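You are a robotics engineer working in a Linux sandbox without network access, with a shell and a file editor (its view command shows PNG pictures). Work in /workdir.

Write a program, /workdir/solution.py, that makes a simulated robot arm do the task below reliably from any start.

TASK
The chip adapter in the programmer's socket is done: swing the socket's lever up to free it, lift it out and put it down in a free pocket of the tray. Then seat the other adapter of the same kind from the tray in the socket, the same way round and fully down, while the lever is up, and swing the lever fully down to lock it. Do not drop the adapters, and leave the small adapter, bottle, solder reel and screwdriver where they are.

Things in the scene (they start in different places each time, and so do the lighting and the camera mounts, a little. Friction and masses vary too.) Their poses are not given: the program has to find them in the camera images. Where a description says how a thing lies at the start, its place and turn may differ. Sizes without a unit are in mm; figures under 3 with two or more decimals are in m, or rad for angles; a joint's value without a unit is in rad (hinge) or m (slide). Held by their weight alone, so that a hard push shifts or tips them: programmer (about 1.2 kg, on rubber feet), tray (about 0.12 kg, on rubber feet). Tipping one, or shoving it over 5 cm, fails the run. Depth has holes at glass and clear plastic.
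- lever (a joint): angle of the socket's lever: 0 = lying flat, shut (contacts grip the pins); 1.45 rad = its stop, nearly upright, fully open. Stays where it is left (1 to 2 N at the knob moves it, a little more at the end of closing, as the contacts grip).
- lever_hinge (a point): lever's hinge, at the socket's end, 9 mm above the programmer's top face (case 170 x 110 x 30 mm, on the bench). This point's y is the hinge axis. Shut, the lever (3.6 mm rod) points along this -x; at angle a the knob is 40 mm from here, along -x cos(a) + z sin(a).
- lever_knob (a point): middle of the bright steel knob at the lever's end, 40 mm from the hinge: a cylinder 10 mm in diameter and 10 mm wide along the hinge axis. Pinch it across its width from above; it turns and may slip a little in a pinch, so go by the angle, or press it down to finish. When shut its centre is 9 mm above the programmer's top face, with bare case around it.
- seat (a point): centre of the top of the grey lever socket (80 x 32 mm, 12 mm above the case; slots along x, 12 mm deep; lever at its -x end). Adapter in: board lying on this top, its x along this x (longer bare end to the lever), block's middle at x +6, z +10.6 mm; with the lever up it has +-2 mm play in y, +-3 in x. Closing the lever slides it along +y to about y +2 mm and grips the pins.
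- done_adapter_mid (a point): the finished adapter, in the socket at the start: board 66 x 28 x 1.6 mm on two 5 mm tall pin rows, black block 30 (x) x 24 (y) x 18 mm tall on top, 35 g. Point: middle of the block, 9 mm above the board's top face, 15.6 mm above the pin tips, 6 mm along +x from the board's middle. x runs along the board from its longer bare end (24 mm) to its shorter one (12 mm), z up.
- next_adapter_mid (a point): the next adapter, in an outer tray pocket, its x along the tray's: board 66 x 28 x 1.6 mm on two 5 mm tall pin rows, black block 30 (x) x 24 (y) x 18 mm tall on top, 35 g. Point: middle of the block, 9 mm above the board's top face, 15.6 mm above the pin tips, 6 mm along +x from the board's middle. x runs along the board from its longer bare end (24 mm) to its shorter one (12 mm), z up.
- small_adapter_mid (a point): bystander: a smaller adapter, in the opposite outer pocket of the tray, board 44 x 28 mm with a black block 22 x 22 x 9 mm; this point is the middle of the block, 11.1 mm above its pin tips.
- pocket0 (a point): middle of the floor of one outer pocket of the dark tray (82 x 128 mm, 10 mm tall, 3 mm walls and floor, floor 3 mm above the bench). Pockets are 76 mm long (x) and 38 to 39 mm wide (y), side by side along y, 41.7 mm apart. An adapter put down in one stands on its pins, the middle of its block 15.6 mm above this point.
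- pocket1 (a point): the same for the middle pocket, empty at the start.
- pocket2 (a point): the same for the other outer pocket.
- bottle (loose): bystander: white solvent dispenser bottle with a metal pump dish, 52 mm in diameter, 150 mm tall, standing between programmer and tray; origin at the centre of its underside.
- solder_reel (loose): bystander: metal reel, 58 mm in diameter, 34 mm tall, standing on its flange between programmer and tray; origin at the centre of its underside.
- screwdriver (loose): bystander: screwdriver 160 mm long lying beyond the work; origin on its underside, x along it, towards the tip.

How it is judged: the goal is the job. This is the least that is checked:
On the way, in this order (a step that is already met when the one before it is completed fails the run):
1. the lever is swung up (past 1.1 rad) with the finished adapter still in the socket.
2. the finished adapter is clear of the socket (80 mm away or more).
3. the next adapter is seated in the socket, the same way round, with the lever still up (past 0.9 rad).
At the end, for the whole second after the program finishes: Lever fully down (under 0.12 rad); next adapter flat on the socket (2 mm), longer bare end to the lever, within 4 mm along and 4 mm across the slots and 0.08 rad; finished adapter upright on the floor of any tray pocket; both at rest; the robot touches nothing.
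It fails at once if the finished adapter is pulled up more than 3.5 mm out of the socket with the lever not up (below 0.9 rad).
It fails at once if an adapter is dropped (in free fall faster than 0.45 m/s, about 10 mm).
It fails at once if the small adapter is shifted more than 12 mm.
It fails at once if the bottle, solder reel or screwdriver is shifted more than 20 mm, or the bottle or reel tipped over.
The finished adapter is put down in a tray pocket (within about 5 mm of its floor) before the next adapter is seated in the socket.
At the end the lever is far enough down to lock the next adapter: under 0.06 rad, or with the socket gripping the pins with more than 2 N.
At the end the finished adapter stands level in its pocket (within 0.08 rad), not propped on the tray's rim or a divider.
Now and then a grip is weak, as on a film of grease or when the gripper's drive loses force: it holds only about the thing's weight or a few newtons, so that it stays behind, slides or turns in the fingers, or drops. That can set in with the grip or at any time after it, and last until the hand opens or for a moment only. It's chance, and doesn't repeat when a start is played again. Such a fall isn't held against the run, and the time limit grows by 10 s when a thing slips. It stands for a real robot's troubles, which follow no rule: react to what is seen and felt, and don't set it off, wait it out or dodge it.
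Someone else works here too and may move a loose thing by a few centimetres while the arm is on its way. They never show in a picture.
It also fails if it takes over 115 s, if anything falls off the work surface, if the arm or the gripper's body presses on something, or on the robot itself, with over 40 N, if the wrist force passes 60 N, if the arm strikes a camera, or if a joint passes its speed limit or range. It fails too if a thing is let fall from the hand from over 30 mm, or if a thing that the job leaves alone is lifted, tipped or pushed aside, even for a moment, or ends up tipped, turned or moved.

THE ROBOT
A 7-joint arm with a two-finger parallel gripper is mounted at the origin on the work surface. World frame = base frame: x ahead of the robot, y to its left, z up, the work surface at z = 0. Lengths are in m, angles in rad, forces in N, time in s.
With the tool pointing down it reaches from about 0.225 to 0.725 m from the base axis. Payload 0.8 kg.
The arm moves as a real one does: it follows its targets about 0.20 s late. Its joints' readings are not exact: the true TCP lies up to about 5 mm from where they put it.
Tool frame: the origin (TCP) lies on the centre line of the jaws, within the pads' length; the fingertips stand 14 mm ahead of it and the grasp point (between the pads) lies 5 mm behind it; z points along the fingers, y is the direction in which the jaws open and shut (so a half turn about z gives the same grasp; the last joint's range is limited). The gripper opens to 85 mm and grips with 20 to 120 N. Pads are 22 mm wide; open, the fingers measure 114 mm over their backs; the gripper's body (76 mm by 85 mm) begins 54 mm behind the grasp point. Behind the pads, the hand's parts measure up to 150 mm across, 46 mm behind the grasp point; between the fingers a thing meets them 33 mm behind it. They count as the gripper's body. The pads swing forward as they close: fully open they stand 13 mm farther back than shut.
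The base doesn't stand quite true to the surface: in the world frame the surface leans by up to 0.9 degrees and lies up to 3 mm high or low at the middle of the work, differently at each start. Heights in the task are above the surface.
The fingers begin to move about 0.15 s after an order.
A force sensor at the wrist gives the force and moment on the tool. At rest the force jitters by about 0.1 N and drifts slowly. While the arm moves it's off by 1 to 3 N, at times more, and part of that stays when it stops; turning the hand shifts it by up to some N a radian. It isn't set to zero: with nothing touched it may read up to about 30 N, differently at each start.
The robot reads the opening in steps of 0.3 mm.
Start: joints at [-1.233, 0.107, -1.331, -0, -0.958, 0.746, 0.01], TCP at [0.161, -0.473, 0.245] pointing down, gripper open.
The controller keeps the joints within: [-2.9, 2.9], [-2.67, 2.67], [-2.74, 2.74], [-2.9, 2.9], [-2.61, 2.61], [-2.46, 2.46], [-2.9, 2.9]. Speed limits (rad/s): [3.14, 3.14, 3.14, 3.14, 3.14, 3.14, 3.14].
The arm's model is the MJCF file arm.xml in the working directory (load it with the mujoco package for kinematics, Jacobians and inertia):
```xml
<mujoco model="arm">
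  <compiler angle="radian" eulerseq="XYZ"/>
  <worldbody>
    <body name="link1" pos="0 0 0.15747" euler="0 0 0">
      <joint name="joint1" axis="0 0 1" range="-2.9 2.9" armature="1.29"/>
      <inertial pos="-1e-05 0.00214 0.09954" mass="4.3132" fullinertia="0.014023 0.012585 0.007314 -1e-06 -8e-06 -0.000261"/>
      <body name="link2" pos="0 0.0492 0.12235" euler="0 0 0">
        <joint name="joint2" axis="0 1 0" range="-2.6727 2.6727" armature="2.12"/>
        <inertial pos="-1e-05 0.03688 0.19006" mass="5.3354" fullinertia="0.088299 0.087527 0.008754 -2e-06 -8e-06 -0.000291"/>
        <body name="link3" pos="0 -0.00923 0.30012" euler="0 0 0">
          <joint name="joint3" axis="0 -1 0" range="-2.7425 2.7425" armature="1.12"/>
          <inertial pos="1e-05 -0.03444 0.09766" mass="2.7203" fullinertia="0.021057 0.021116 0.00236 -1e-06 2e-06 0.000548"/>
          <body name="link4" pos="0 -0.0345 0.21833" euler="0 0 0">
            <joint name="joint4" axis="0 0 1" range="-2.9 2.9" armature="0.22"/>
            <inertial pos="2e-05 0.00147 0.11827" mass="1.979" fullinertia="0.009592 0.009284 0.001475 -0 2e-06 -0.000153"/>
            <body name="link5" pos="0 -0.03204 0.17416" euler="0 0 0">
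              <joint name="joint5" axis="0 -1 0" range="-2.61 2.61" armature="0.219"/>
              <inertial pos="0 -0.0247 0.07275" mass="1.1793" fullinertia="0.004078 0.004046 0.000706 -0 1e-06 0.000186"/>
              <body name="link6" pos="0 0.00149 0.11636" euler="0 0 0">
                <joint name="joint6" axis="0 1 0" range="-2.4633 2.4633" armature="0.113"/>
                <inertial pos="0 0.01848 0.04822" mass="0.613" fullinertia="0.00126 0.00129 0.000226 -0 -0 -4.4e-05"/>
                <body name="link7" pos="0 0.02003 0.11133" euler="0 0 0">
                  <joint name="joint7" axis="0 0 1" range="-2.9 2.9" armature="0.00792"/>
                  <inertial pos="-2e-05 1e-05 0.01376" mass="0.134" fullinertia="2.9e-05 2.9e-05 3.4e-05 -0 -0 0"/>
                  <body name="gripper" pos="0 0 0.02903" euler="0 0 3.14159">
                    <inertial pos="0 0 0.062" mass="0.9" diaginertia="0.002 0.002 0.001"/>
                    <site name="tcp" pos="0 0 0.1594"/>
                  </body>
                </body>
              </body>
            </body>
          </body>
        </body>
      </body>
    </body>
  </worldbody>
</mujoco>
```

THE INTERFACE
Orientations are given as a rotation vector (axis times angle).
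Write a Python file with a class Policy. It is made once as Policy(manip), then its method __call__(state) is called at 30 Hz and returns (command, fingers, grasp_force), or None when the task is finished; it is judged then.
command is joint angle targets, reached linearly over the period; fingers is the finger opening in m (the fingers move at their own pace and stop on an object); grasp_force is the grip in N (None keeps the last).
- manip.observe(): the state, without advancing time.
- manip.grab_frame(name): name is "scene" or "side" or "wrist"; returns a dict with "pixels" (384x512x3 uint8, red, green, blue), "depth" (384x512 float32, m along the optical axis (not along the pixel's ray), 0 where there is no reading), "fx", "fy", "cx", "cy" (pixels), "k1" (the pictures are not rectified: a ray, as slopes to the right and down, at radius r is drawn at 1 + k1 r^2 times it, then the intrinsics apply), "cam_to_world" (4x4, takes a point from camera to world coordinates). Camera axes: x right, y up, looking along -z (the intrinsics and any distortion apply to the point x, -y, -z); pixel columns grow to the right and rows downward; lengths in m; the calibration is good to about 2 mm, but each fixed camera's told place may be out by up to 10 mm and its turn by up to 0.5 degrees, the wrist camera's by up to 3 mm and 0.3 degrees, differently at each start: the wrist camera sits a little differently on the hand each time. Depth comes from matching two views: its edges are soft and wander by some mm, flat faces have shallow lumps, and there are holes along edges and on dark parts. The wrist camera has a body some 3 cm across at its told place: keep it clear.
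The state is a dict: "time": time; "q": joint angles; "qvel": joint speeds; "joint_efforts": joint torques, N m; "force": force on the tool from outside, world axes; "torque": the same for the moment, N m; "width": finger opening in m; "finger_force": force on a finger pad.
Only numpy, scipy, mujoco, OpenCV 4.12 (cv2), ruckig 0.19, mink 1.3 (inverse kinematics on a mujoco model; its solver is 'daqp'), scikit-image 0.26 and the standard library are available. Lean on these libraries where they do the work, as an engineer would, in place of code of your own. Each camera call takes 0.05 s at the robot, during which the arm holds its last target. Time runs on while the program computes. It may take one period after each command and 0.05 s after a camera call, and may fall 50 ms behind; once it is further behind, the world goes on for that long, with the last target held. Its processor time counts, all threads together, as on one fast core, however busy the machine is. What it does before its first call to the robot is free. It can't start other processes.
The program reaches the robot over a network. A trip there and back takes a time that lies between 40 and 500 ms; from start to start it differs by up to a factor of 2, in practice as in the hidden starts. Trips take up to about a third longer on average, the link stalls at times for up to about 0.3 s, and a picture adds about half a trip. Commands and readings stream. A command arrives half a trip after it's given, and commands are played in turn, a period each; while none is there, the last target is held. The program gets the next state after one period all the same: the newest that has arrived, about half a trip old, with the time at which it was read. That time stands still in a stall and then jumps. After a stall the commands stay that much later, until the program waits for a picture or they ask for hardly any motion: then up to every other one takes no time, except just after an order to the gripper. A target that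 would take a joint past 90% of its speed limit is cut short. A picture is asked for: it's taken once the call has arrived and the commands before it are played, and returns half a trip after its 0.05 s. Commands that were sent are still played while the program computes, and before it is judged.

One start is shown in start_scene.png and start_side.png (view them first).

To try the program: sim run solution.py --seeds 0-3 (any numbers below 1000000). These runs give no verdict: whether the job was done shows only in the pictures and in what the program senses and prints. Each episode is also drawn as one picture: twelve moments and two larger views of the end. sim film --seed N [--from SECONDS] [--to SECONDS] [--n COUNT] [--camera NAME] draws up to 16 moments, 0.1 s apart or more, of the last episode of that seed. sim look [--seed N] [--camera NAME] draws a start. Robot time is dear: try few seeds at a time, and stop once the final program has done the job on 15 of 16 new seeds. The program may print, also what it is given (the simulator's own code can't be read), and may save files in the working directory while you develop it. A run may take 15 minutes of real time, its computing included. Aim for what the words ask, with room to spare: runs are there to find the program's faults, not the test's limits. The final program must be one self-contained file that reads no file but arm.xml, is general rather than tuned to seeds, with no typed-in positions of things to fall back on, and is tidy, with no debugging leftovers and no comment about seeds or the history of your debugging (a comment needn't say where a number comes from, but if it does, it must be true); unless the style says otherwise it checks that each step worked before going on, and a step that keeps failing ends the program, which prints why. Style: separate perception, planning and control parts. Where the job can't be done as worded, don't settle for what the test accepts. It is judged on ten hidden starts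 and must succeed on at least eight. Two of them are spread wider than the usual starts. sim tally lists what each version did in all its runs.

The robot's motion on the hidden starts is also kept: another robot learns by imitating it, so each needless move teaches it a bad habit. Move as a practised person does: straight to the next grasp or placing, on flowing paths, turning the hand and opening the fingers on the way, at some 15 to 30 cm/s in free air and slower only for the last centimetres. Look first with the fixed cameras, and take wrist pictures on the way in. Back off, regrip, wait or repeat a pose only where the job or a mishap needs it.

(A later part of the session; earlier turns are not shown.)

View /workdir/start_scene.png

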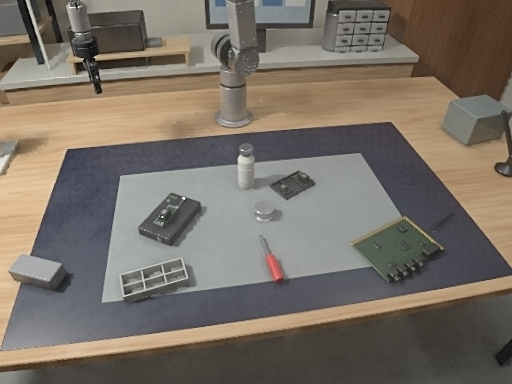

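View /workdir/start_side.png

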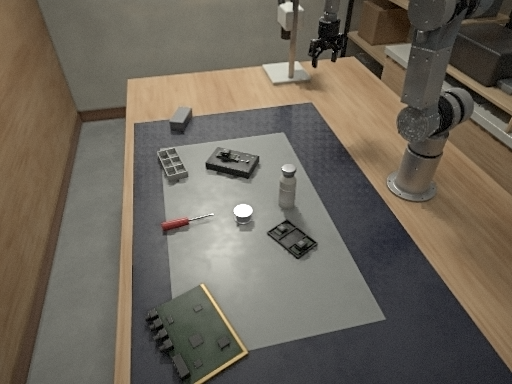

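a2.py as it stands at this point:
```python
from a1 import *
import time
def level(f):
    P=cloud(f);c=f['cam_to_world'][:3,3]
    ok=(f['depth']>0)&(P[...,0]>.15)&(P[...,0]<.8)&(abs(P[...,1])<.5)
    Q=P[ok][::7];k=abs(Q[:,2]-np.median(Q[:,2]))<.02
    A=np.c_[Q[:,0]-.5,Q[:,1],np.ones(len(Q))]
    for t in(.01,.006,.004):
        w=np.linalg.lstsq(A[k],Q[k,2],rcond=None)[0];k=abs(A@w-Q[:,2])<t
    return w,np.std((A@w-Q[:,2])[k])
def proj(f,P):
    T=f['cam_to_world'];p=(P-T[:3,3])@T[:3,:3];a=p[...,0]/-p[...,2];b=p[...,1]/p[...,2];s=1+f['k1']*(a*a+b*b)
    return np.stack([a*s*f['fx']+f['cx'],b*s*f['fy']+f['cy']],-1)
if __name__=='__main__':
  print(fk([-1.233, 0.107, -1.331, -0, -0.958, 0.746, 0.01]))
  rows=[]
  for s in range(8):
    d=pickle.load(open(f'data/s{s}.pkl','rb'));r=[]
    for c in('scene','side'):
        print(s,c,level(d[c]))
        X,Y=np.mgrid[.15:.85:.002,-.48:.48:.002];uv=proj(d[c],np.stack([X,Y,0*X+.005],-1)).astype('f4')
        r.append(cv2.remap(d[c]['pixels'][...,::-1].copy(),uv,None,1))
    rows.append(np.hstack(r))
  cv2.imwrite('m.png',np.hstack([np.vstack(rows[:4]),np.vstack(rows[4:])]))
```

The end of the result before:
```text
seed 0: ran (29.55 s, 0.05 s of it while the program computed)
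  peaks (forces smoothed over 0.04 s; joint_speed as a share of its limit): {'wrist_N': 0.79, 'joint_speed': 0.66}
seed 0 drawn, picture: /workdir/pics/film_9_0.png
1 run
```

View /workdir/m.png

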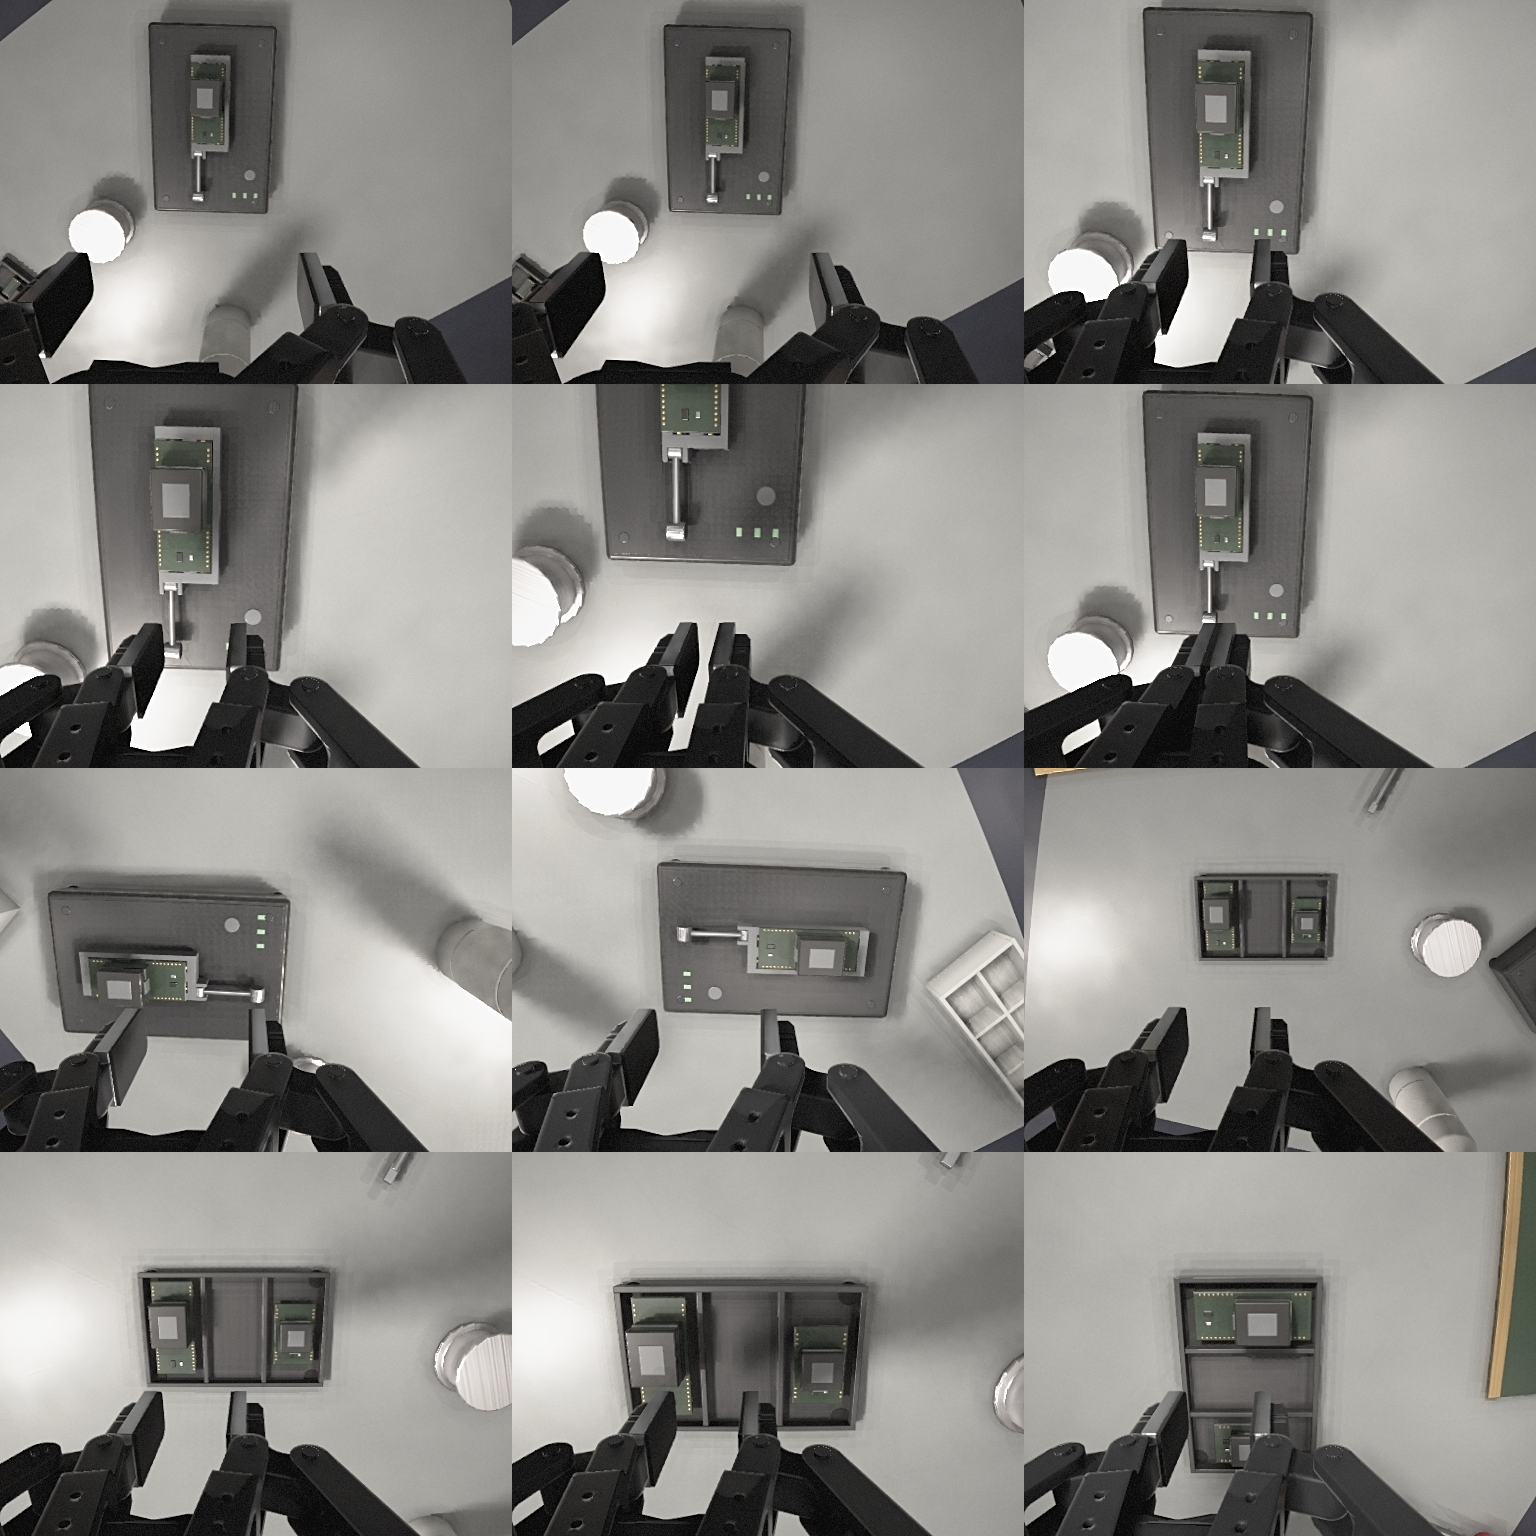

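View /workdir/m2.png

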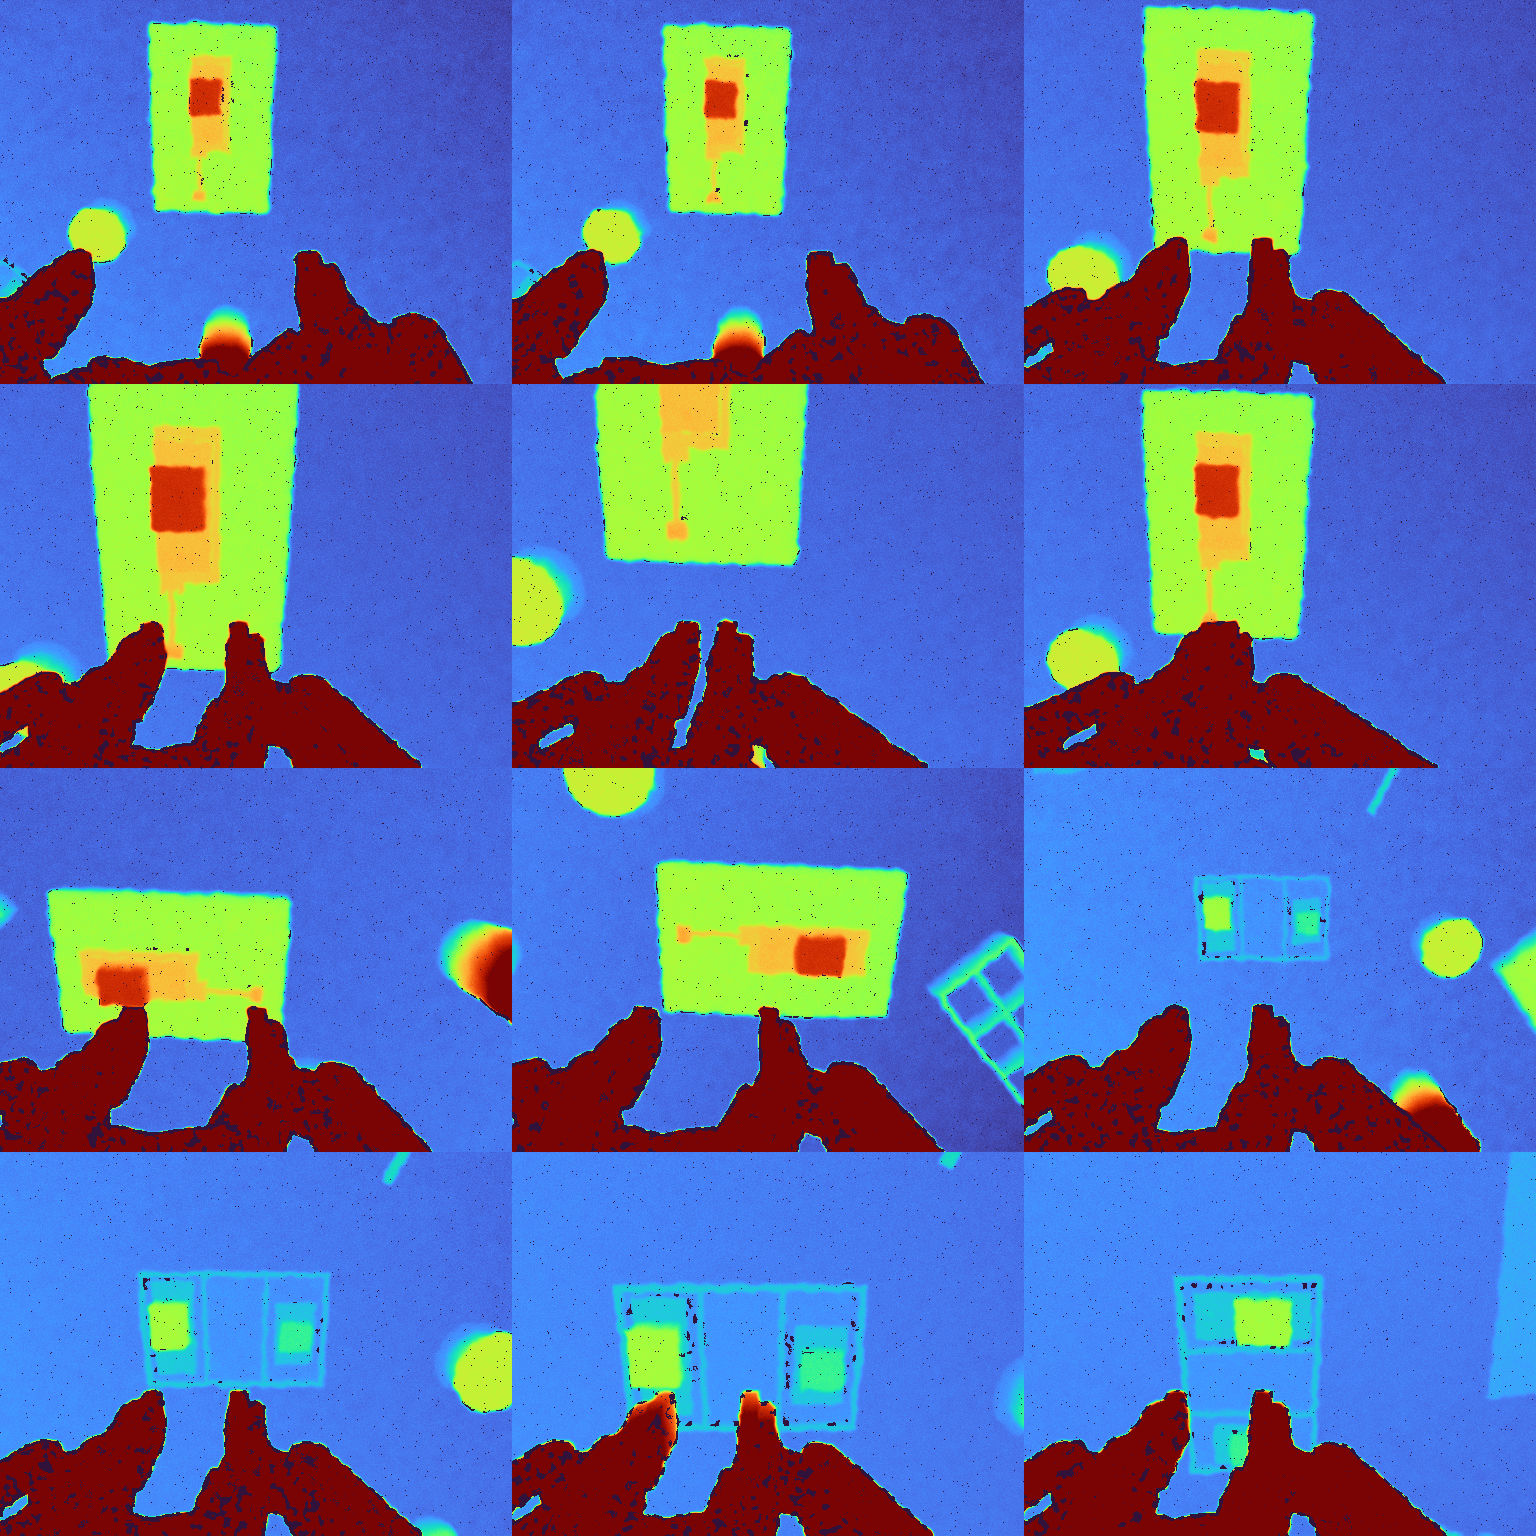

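```bash
cd /workdir; cat > a3.py <<'E'
from a2 import *
l,F=pickle.load(open('data/ex1.pkl','rb'))
def plane(Q):
    k=abs(Q[:,2]-np.median(Q[:,2]))<.01;A=np.c_[Q[:,:2],np.ones(len(Q))]
    for t in(.004,.002,.0015):
        w=np.linalg.lstsq(A[k],Q[k,2],rcond=None)[0];k=abs(A@w-Q[:,2])<t
    return w
def onplane(f,w,h):
    g=dict(f);g['depth']=np.ones((384,512));c=f['cam_to_world'][:3,3];r=cloud(g)-c;n=np.array([-w[0],-w[1],1])
    return c+r*((w[2]+h-c@n)/(r@n))[...,None]
def big(m):
    n,L,S,_=cv2.connectedComponentsWithStats(m.astype('u1'));return L==1+np.argmax(S[1:,4])
if __name__=='__main__':
  X=np.linalg.inv(fk(F[1]['st']['q']))@F[1]['cam_to_world']
  for f in F:
    print(f['tag'],'dq',(f['st']['q']-f['cmd'])*1e3,'dp',(fk(f['st']['q'])[:3,3]-f['x'][:3])*1e3,f['st']['width'])
    for nm,T in(('read',f['cam_to_world']),('cmd ',fk(f['cmd'])@X)):
        g=dict(f);g['cam_to_world']=T;g['depth']=cv2.medianBlur(f['depth'],3);P=cloud(g);w=plane(P[g['depth']>0][::5]);h=P[...,2]-P[...,:2]@w[:2]-w[2]
        top=.0616 if f['tag'][0]!='t' else .0276
        k=(abs(h-top)<.008)&(np.linalg.norm(P[...,:2]-f['x'][:2],axis=-1)<.07)
        k=cv2.morphologyEx(k.astype('u1'),cv2.MORPH_OPEN,np.ones((5,5)))
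        if not k.any(): continue
        k=big(k);ht=np.median(h[k]);Q=onplane(g,w,ht)[k]
        r=cv2.minAreaRect((Q[:,:2]*1e3).astype('f4'))
        print('    ',nm,w[:2],'h %.1f case %.1f'%(ht*1e3,1e3*np.median(h[abs(h-.03)<.004])),Q.mean(0)*1e3,np.round(r[1],1),round(r[2],1))
  t=np.array([a[0]['time'] for a in l]);q=np.array([a[0]['q'] for a in l]);c=np.array([a[1] for a in l]);
  np.set_printoptions(precision=1,linewidth=200)
  for i in range(100,320,3):print(i,round(t[i],3),fk(c[i])[:3,3]*1e3,fk(q[i])[:3,3]*1e3,(q[i]-c[i-10])*1e3,l[i][0]['force'],l[i][0]['joint_efforts'][:3],l[i][2],round(l[i][0]['width'],4),round(l[i][0]['finger_force'],1))
E
python a3.py; python -c "
import pickle,cv2,numpy as np
l,F=pickle.load(open('data/ex1.pkl','rb'))
cv2.imwrite('m.png',np.hstack([cv2.resize(F[3]['pixels'][30:350,100:300,::-1],None,fx=4,fy=4,interpolation=2),cv2.resize(F[10]['pixels'][30:350,90:310,::-1],None,fx=4,fy=4,interpolation=2)]))"
```

View /workdir/m.png

View /workdir/pics/film_9_0.png

```text
p22 dq [-0.9302 -2.2542 -3.8349  0.3696  1.2433  0.0449  0.0175] dp [-0.6859 -0.3108 -0.2894] 0.084968
     read [-0.0034  0.0127] h 61.0 case 30.1 [ 663.9174 -141.597    60.4733] [24.8 24.8] 58.0
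     cmd  [-0.0019  0.012 ] h 61.0 case 30.1 [ 665.5897 -140.1296   61.6362] [24.8 23.2] 58.2
p22b dq [-0.0006  0.0049 -0.0029 -0.0976 -0.0029  0.055   0.0111] dp [-0.0259 -0.0345 -0.0036] 0.084968
     read [-0.0035  0.0128] h 61.0 case 30.1 [ 663.2106 -142.1486   60.4698] [25.1 24.9] 58.2
     cmd  [-0.0034  0.0129] h 61.0 case 30.1 [ 663.2402 -142.0902   60.4744] [25.1 24.9] 58.2
p14 dq [ 0.002  -0.3775  0.1025 -0.0802 -0.0289 -0.1858  0.0029] dp [ 0.1304 -0.0544  0.2816] 0.029928
     read [-0.0034  0.0127] h 61.0 case 30.1 [ 663.0072 -142.5236   60.5327] [24.6 25.4] 57.1
     cmd  [-0.0042  0.013 ] h 60.9 case 30.1 [ 662.9051 -142.5696   60.1364] [24.6 26. ] 57.1
p09 dq [-0.0007 -0.0468  0.0535 -0.1114  0.0213 -0.1596  0.0213] dp [ 0.0793 -0.0573  0.057 ] 0.029928
     read [-0.0037  0.0129] h 61.1 case 30.1 [ 662.7329 -142.4293   60.7366] [24.8 26.2] 58.2
     cmd  [-0.0041  0.0131] h 61.1 case 30.1 [ 662.6613 -142.4038   60.5943] [24.8 26.2] 58.1
k09 dq [-0.07    0.1595  0.0927 -0.1053  0.0633  0.0895  0.0001] dp [ 0.0005 -0.0776 -0.0398] 0.009976
p14 from below dq [ 0.0531 -0.1202 -0.1793 -0.0792  0.027   0.1142  0.0126] dp [-0.0765  0.0172 -0.0068] 0.0
     read [-0.0035  0.0127] h 61.0 case 30.1 [ 662.8527 -142.3961   60.5486] [24.6 26.5] 57.0
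     cmd  [-0.0034  0.0127] h 61.0 case 30.1 [ 662.9072 -142.4615   60.5826] [24.6 26.5] 57.0
p14 -90 dq [-0.0114 -0.0019  0.0025 -0.0795 -0.0021  0.0986 -0.0297] dp [-0.0355 -0.0314  0.003 ] 0.045064
     read [0.0003 0.0062] h 60.9 case 30.0 [ 662.2633 -140.2751   60.8595] [25.9 28.4] 58.7
     cmd  [0.0004 0.0062] h 60.9 case 30.0 [ 662.2965 -140.2445   60.8617] [25.9 28.4] 58.7
p14 +90 dq [-0.0147 -0.0052 -0.0077  0.2296  0.0042  0.1239 -0.0033] dp [-0.0228  0.0843 -0.0024] 0.045064
     read [-0.0103  0.0086] h 60.8 case 30.1 [ 663.5507 -141.399    60.1582] [23.8 25.9] 58.3
     cmd  [-0.0103  0.0084] h 60.8 case 30.1 [ 663.5    -141.4243   60.1701] [23.8 25.5] 58.3
t22 dq [-0.1297 -0.0381 -0.0435  0.2328  0.0016 -0.159  -0.0028] dp [0.0298 0.024  0.0008] 0.029928
     read [-0.007   0.0097] h 26.7 case 31.4 [583.4824 241.5111  29.7019] [29.7 22.7] 13.5
     cmd  [-0.0071  0.0094] h 26.7 case 31.4 [583.3837 241.547   29.6796] [29.7 22.7] 13.5
t12 dq [ 0.0097 -0.0794  0.1551 -0.1604 -0.0091 -0.1542  0.004 ] dp [ 0.1327 -0.0083  0.1224] 0.029928
     read [-0.007   0.0097] h 27.0 case 32.8 [583.185  241.1018  30.1299] [32.3 24.8] 12.6
     cmd  [-0.0075  0.0097] h 27.0 case 32.8 [582.9791 241.0836  29.9093] [32.3 24.8] 12.6
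t06 dq [ 0.0022 -0.0813  0.064  -0.1933  0.0015  0.1293 -0.006 ] dp [ 0.0337 -0.0593  0.0813] 0.029928
     read [-0.0077  0.0099] h 26.8 case 27.0 [583.795  240.7637  30.2445] [31.5 25.7] 13.2
     cmd  [-0.0079  0.01  ] h 26.8 case 27.0 [583.7047 240.7948  30.0817] [31.5 25.7] 13.2
t08 90 dq [ 0.0133  0.2204 -0.3983 -0.1604  0.2458  0.1255  0.1635] dp [-0.1419 -0.1066 -0.2986] 0.029928
     read [-0.0087  0.0018] h 26.9 case 27.0 [584.7306 242.5365  29.9419] [29.7 25.1] 13.5
     cmd  [-0.008   0.0022] h 26.9 case 27.0 [584.9496 242.7088  30.526 ] [29.7 25.1] 13.6
100 3.533 [ 610. -120.  220.] [ 609.9 -120.2  220.1] [-0.3 -0.4 -0.3 -0.1  0.1  0.1  0. ] [  4.   10.9 -18.6] [  1.  -35.   24.4] 0.085 0.085 0.0
103 3.633 [ 610. -120.  220.] [ 609.9 -120.2  220.1] [-0.2 -0.2 -0.2 -0.1  0.   0.1  0. ] [  3.8  10.7 -18.8] [  1.  -35.   24.4] 0.085 0.085 0.0
106 3.733 [ 610. -120.  220.] [ 609.9 -120.1  220. ] [-0.1 -0.1 -0.1 -0.1  0.   0.1  0. ] [  3.9  10.8 -18.6] [  1.  -35.   24.4] 0.085 0.085 0.0
109 3.833 [ 610. -120.  220.] [ 610.  -120.1  220. ] [-0.  -0.1 -0.1 -0.1  0.   0.1  0. ] [  3.8  10.7 -18.5] [  1.  -35.1  24.4] 0.085 0.085 0.0
112 4.2 [ 610.  -120.   219.8] [ 610. -120.  220.] [ 0.   0.  -0.  -0.1  0.   0.1  0. ] [  3.9  10.8 -18.5] [  1.  -35.   24.4] 0.03 0.085 0.0
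115 4.3 [ 610.  -120.   217.2] [ 610. -120.  220.] [-0.  -0.  -0.  -0.1  0.   0.1  0. ] [  3.9  10.8 -18.5] [  1.  -35.   24.3] 0.03 0.085 0.0
118 4.4 [ 610.  -120.   210.3] [ 610. -120.  220.] [-0.  -0.  -0.  -0.1 -0.   0.   0. ] [  3.8  10.8 -18.5] [  1.  -35.1  24.3] 0.03 0.085 0.0
121 4.5 [ 610.  -120.   199.1] [ 610.  -120.1  220. ] [-0.  -0.   0.1 -0.1 -0.1 -0.1  0. ] [  4.   10.8 -18.6] [  1.  -36.5  20.4] 0.03 0.0805 0.0
124 4.6 [ 610. -120.  185.] [ 610.6 -120.2  219.4] [-0.   0.4  2.6 -0.2 -0.6 -0.1  0. ] [  4.   11.  -17.9] [  1.1 -40.2  16.1] 0.03 0.0671 0.0
127 4.692 [ 610.  -120.   170.1] [ 610.7 -120.2  214.4] [-0.   2.2  6.3 -0.1 -3.2 -0.2  0. ] [  3.7  10.3 -17.9] [  1.  -40.8  16.4] 0.03 0.0537 0.0
130 4.8 [ 610.  -120.   156.8] [ 610.3 -120.1  204.5] [-0.   3.   7.7 -0.1 -5.4 -0.2  0. ] [  3.8  10.6 -18.5] [  1.  -40.8  17.2] 0.03 0.0368 0.0
133 4.9 [ 610.  -120.   146.9] [ 610.3 -120.1  192.9] [ 0.   3.4 12.6 -0.1 -9.8 -0.2  0. ] [  4.4  10.5 -17.9] [  1.1 -40.1  17.4] 0.03 0.0299 0.0
136 5.0 [ 610.  -120.   141.5] [ 610.1 -120.1  179. ] [  0.    3.7  15.5  -0.1 -13.5  -0.2   0. ] [  4.6  10.4 -18.3] [  1.  -40.6  18.5] 0.03 0.0299 0.0
139 5.1 [ 610. -120.  140.] [ 609.7 -120.   164.9] [  0.    3.5  15.6  -0.  -15.2  -0.2   0. ] [  3.3  10.9 -19.3] [  1.1 -41.3  19.5] 0.03 0.0299 0.0
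142 5.2 [ 610. -120.  140.] [ 609.3 -119.9  153. ] [ -0.    3.   13.4  -0.  -14.6  -0.2   0. ] [  4.   10.1 -19.2] [  1.1 -42.1  20.3] 0.03 0.0299 0.0
145 5.3 [ 610. -120.  140.] [ 609.2 -119.9  145.2] [ -0.    2.2   9.8  -0.  -11.6  -0.2   0. ] [  4.3  10.7 -19.1] [  1.  -42.5  20.7] 0.03 0.0299 0.0
148 5.4 [ 610. -120.  140.] [ 609.7 -120.   141.9] [-0.   1.   6.1 -0.  -7.  -0.2  0. ] [  3.8  11.1 -19. ] [  1.  -41.8  20. ] 0.03 0.0299 0.0
151 5.5 [ 610. -120.  140.] [ 610.2 -120.1  141.2] [ 0.   0.1  3.  -0.1 -2.7 -0.2  0. ] [  3.9  10.7 -18.5] [  1.  -41.   19.3] 0.03 0.0299 0.0
154 5.6 [ 610. -120.  140.] [ 610.4 -120.1  140.9] [ 0.  -0.4  1.6 -0.1 -0.9 -0.2  0. ] [  3.9  10.7 -18.4] [  1.  -40.9  19.1] 0.03 0.0299 0.0
157 5.7 [ 610. -120.  140.] [ 610.2 -120.1  140.5] [-0.  -0.3  0.8 -0.1 -0.4 -0.2  0. ] [  3.9  10.8 -18.4] [  1.  -40.7  19.1] 0.03 0.0299 0.0
160 6.067 [ 610.  -120.   139.9] [ 610.1 -120.1  140.3] [ 0.  -0.4  0.1 -0.1 -0.  -0.2  0. ] [  4.1  10.8 -18.3] [  1.  -39.6  19.1] 0.03 0.0299 0.0
163 6.167 [ 610.  -120.   138.4] [ 610.1 -120.1  140.3] [ 0.  -0.4  0.1 -0.1 -0.  -0.2  0. ] [  3.9  10.8 -18.3] [  1.  -39.3  19.1] 0.03 0.0299 0.0
166 6.267 [ 610.  -120.   134.5] [ 610.1 -120.   140.3] [ 0.  -0.4  0.  -0.1  0.  -0.2  0. ] [  4.1  10.7 -18.4] [  1.  -39.   19.1] 0.03 0.0299 0.0
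169 6.367 [ 610.  -120.   128.2] [ 610.1 -120.1  140.2] [ 0.  -0.4 -0.2 -0.1  0.2 -0.1  0. ] [  3.9  10.7 -18.3] [  1.  -38.5  18.8] 0.03 0.0299 0.0
172 6.467 [ 610.  -120.   120.3] [ 610.4 -120.1  139.5] [ 0.  -0.7 -0.2 -0.1  0.7 -0.2  0. ] [  3.8  10.7 -18.1] [  1.  -37.4  18.3] 0.03 0.0299 0.0
175 6.567 [ 610.  -120.   111.9] [ 610.5 -120.1  137.2] [ 0.  -1.2  0.8 -0.1 -0.1 -0.2  0. ] [  3.7  10.4 -18.3] [  1.  -34.8  18.1] 0.03 0.0299 0.0
178 6.667 [ 610.  -120.   104.4] [ 610.5 -120.2  132.8] [-0.  -2.   2.5 -0.1 -2.1 -0.2  0. ] [  4.5  10.7 -18.1] [  1.  -33.5  17.9] 0.03 0.0299 0.0
181 6.767 [ 610.  -120.    98.9] [ 610.4 -120.1  125.8] [ 0.  -1.7  4.2 -0.1 -4.2 -0.2  0. ] [  4.   10.6 -18.4] [  1.  -34.   18.2] 0.03 0.0299 0.0
184 6.867 [ 610.  -120.    95.9] [ 609.9 -120.   117.2] [ 0.  -1.   5.  -0.1 -6.2 -0.2  0. ] [  4.1  10.9 -17.8] [  1.  -34.9  18.9] 0.03 0.0299 0.0
187 6.967 [ 610. -120.   95.] [ 609.7 -120.   109.2] [-0.  -0.7  5.4 -0.1 -7.2 -0.2  0. ] [  3.9  10.7 -18.3] [  1.  -35.4  19.3] 0.03 0.0299 0.0
190 7.067 [ 610. -120.   95.] [ 609.7 -120.   102.7] [-0.  -0.6  5.  -0.1 -6.9 -0.2  0. ] [  3.8  10.7 -18.3] [  1.  -35.7  19.6] 0.03 0.0299 0.0
193 7.167 [ 610. -120.   95.] [ 609.7 -120.    98.3] [-0.  -0.5  3.9 -0.1 -5.6 -0.2  0. ] [  4.1  11.2 -18. ] [  1.  -35.9  19.7] 0.03 0.0299 0.0
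196 7.267 [ 610. -120.   95.] [ 609.9 -120.    96.2] [-0.  -0.4  2.5 -0.1 -3.4 -0.2  0. ] [  3.8  11.  -18.6] [  1.  -35.6  19.4] 0.03 0.0299 0.0
199 7.367 [ 610. -120.   95.] [ 610.2 -120.1   95.7] [-0.  -0.4  1.3 -0.1 -1.3 -0.2  0. ] [  4.1  10.9 -18.5] [  1.  -35.1  19. ] 0.03 0.0299 0.0
202 7.467 [ 610. -120.   95.] [ 610.3 -120.1   95.6] [ 0.  -0.4  0.7 -0.1 -0.4 -0.2  0. ] [  4.1  10.7 -18.4] [  1.  -34.9  18.9] 0.03 0.0299 0.0
205 7.567 [ 610. -120.   95.] [ 610.2 -120.1   95.3] [ 0.  -0.3  0.4 -0.1 -0.1 -0.2  0. ] [  4.2  10.8 -18.4] [  1.  -35.   18.9] 0.03 0.0299 0.0
208 7.933 [ 609.8 -119.9   95. ] [ 610. -120.   95.] [ 0.  -0.   0.1 -0.1  0.   0.   0. ] [  4.2  11.  -18.4] [  1.  -35.   18.9] 0.01 0.0299 0.0
211 8.033 [ 607.9 -118.7   95. ] [ 610. -120.   95.] [ 0.  -0.   0.  -0.1  0.   0.1  0. ] [  4.1  10.8 -18.4] [  1.  -35.   18.9] 0.01 0.0299 0.0
214 8.133 [ 602.7 -115.5   95. ] [ 610. -120.   95.] [ 0.  -0.   0.  -0.1  0.   0.1  0. ] [  4.3  10.8 -18.6] [  1.  -35.1  18.8] 0.01 0.0299 0.0
217 8.233 [ 594.4 -110.4   95. ] [ 609.9 -120.    94.8] [ 0.  -0.1 -0.5 -0.1  0.3  0.1 -0. ] [  4.2  10.9 -18.1] [  1.2 -40.5  18. ] 0.01 0.0251 0.0
220 8.333 [ 583.9 -104.    95. ] [ 608.2 -119.3   93.4] [-0.1  1.6 -1.6 -0.1  0.8 -0.1  0.1] [  4.4  10.  -18.3] [  1.6 -44.3  17.6] 0.01 0.011 0.0
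223 8.433 [572.8 -97.2  95. ] [ 604.4 -117.2   93.1] [-0.5  3.7  0.9 -0.2 -0.2 -0.1 -0.1] [  4.   10.2 -18.6] [  1.7 -44.5  17.3] 0.01 0.01 0.0
226 8.533 [562.8 -91.1  95. ] [ 598.9 -113.3   94.5] [-1.1  6.2  7.2 -0.2 -1.5 -0.1 -0.8] [  4.4  11.  -18.7] [  1.6 -42.   16.6] 0.01 0.01 0.0
229 8.633 [555.5 -86.6  95. ] [ 590.2 -107.8   95. ] [-1.7  9.9 13.4 -0.1 -3.4 -0.  -1.7] [  4.5   9.7 -19.1] [  1.4 -40.6  17.3] 0.01 0.01 0.0
232 8.733 [551.5 -84.1  95. ] [ 580.1 -101.4   95.4] [-2.3 12.7 17.7 -0.1 -4.8  0.1 -2.5] [  4.8  10.9 -18.1] [  1.1 -38.3  18. ] 0.01 0.01 0.0
235 8.833 [550.3 -83.4  95. ] [570.1 -95.1  95.9] [-2.5 13.3 19.4 -0.  -5.1  0.2 -3.1] [  3.9  11.  -19. ] [  0.8 -35.6  18.7] 0.01 0.01 0.0
238 8.933 [550.3 -83.4  95. ] [561.5 -89.8  96.2] [-2.3 11.8 17.8 -0.  -4.8  0.3 -3.1] [  3.   10.9 -18.2] [  0.5 -33.7  19.4] 0.01 0.01 0.0
241 9.025 [550.3 -83.4  95. ] [556.  -86.4  96.3] [-2.   9.9 15.5 -0.  -4.1  0.4 -3. ] [  3.7  10.8 -18.1] [  0.4 -32.4  19.7] 0.01 0.01 0.0
244 9.133 [550.3 -83.4  95. ] [552.5 -84.4  96. ] [-1.1  4.9  8.4 -0.1 -2.   0.2 -1.7] [  4.   10.7 -18.3] [  0.6 -33.   19.4] 0.01 0.01 0.0
247 9.233 [550.3 -83.4  95. ] [551.1 -83.9  95.4] [-0.6  2.   3.4 -0.1 -0.7  0.2 -0.7] [  4.   10.8 -18.5] [  1. -34.  19.] 0.01 0.01 0.0
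250 9.333 [550.3 -83.4  95. ] [550.6 -83.7  95. ] [-0.4  1.   1.4 -0.1 -0.1  0.1 -0.3] [  4.2  10.8 -18.4] [  1.1 -34.5  18.8] 0.01 0.01 0.0
253 9.433 [550.3 -83.4  95. ] [550.4 -83.7  94.9] [-0.3  0.7  0.6 -0.1  0.   0.1 -0.1] [  4.2  10.7 -18.3] [  1.1 -34.5  18.7] 0.01 0.01 0.0
256 9.8 [550.5 -83.5  95.1] [550.3 -83.5  95. ] [-0.1  0.1  0.1 -0.1  0.1  0.1  0. ] [  4.2  10.8 -18.5] [  1.1 -34.5  18.7] 0 0.01 0.0
259 9.9 [552.4 -84.7  96.6] [550.3 -83.5  95. ] [-0.   0.1  0.  -0.1  0.1  0.1 -0. ] [  4.1  10.8 -18.5] [  1.1 -34.5  18.6] 0 0.01 0.0
262 10.0 [557.6 -87.9 100.5] [550.3 -83.5  95. ] [ 0.   0.   0.  -0.1  0.1  0.1  0. ] [  4.2  10.7 -18.4] [  1.1 -34.4  18.7] 0 0.01 0.0
265 10.1 [565.9 -93.  106.8] [550.3 -83.5  95. ] [ 0.  -0.  -0.1 -0.1  0.1  0.1  0. ] [  4.1  10.6 -18.4] [  0.2 -30.3  23.2] 0 0.0052 0.0
268 10.2 [576.4 -99.4 114.7] [550.9 -83.5  95.6] [ 1.  -1.1 -2.1  0.   0.4  0.3  0.5] [  3.6  11.1 -18.9] [ -2.2 -26.9  26.9] 0 0.0 0.0
271 10.3 [ 587.5 -106.2  123.1] [554.7 -85.3  98.6] [ 2.  -2.6 -4.   0.   1.2  0.3  0.6] [  3.7  10.8 -18.4] [ -2.6 -26.6  27.1] 0 0.0 0.0
274 10.4 [ 597.5 -112.3  130.6] [561.3 -89.5 103.5] [ 2.4 -5.1 -9.  -0.   4.   0.3  1.4] [  3.3  11.3 -18.5] [ -2.  -27.5  27.1] 0 0.0 0.0
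277 10.5 [ 604.8 -116.8  136.1] [570.2 -94.8 109.8] [  3.3  -8.5 -16.3  -0.    7.6   0.2   2.4] [  3.9  10.7 -18.1] [ -2.  -28.9  27. ] 0 0.0 0.0
280 10.6 [ 608.9 -119.3  139.1] [ 580.6 -101.2  117.4] [  3.8 -11.5 -22.7  -0.1  11.2   0.1   3.2] [  4.4  10.5 -18.4] [ -1.7 -30.7  26. ] 0 0.0 0.0
283 10.7 [ 610. -120.  140.] [ 590.9 -107.6  124.9] [  3.8 -13.3 -26.6  -0.1  13.6  -0.    3.5] [  4.9  10.4 -17.6] [ -1.4 -32.8  24.7] 0 0.0 0.0
286 10.8 [ 610. -120.  140.] [ 599.5 -113.   131. ] [  3.3 -13.1 -26.8  -0.2  14.2  -0.1   3.4] [  3.6   9.9 -18.2] [ -1.1 -34.8  23.6] 0 0.0 0.0
289 10.9 [ 610. -120.  140.] [ 605.4 -116.7  135.3] [  2.5 -10.5 -22.4  -0.2  12.4  -0.1   2.8] [  4.6  10.4 -18.4] [ -1.1 -36.   22.9] 0 0.0 0.0
292 11.0 [ 610. -120.  140.] [ 608.3 -118.6  137.5] [  1.7  -6.  -14.3  -0.2   8.   -0.    1.8] [  4.4  10.7 -18.7] [ -1.2 -36.1  23.4] 0 0.0 0.0
295 11.1 [ 610. -120.  140.] [ 609.2 -119.3  138.6] [ 1.  -2.1 -6.2 -0.1  3.3  0.   0.8] [  4.   10.5 -18.7] [ -1.5 -35.3  24.2] 0 0.0 0.0
298 11.2 [ 610. -120.  140.] [ 609.6 -119.6  139.4] [ 0.6 -0.9 -2.7 -0.1  1.3  0.1  0.3] [  3.8  11.  -18.7] [ -1.6 -34.8  24.5] 0 0.0 0.0
301 11.3 [ 610. -120.  140.] [ 609.8 -119.7  139.8] [ 0.4 -0.5 -1.3 -0.1  0.5  0.1  0.2] [  3.8  10.7 -18.6] [ -1.7 -34.7  24.6] 0 0.0 0.0
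304 11.667 [ 610. -120.  140.] [ 609.9 -120.   140. ] [ 0.  -0.1 -0.1 -0.1  0.   0.1  0. ] [  3.8  10.7 -18.6] [ -1.7 -34.7  24.7] 0.045 0.0 0.0
307 11.767 [ 610. -120.  140.] [ 609.9 -120.   140. ] [ 0.  -0.  -0.1 -0.1  0.   0.1  0. ] [  3.9  10.8 -18.7] [ -1.7 -34.7  24.7] 0.045 0.0 0.0
310 11.867 [ 610. -120.  140.] [ 609.9 -120.   140. ] [-0.  -0.  -0.  -0.1 -0.   0.1  0. ] [  3.8  10.8 -18.6] [ -1.6 -34.7  24.7] 0.045 0.0 0.0
313 11.967 [ 610. -120.  140.] [ 610. -120.  140.] [-0.  -0.  -0.  -0.1  0.   0.1  0.7] [  3.9  10.9 -18.7] [ -1.7 -34.7  24.7] 0.045 0.0048 0.0
316 12.067 [ 610. -120.  140.] [ 610. -120.  140.] [ 0.   0.  -0.  -0.1 -0.   0.1  3.2] [  4.1  10.7 -18.7] [ -1.7 -34.8  24.7] 0.045 0.0196 0.0
319 12.167 [ 610. -120.  140.] [ 610. -120.  140.] [ 0.   0.  -0.  -0.1 -0.   0.1  0.3] [  4.   10.8 -18.9] [ -1.7 -34.8  24.7] 0.045 0.0344 0.0
```

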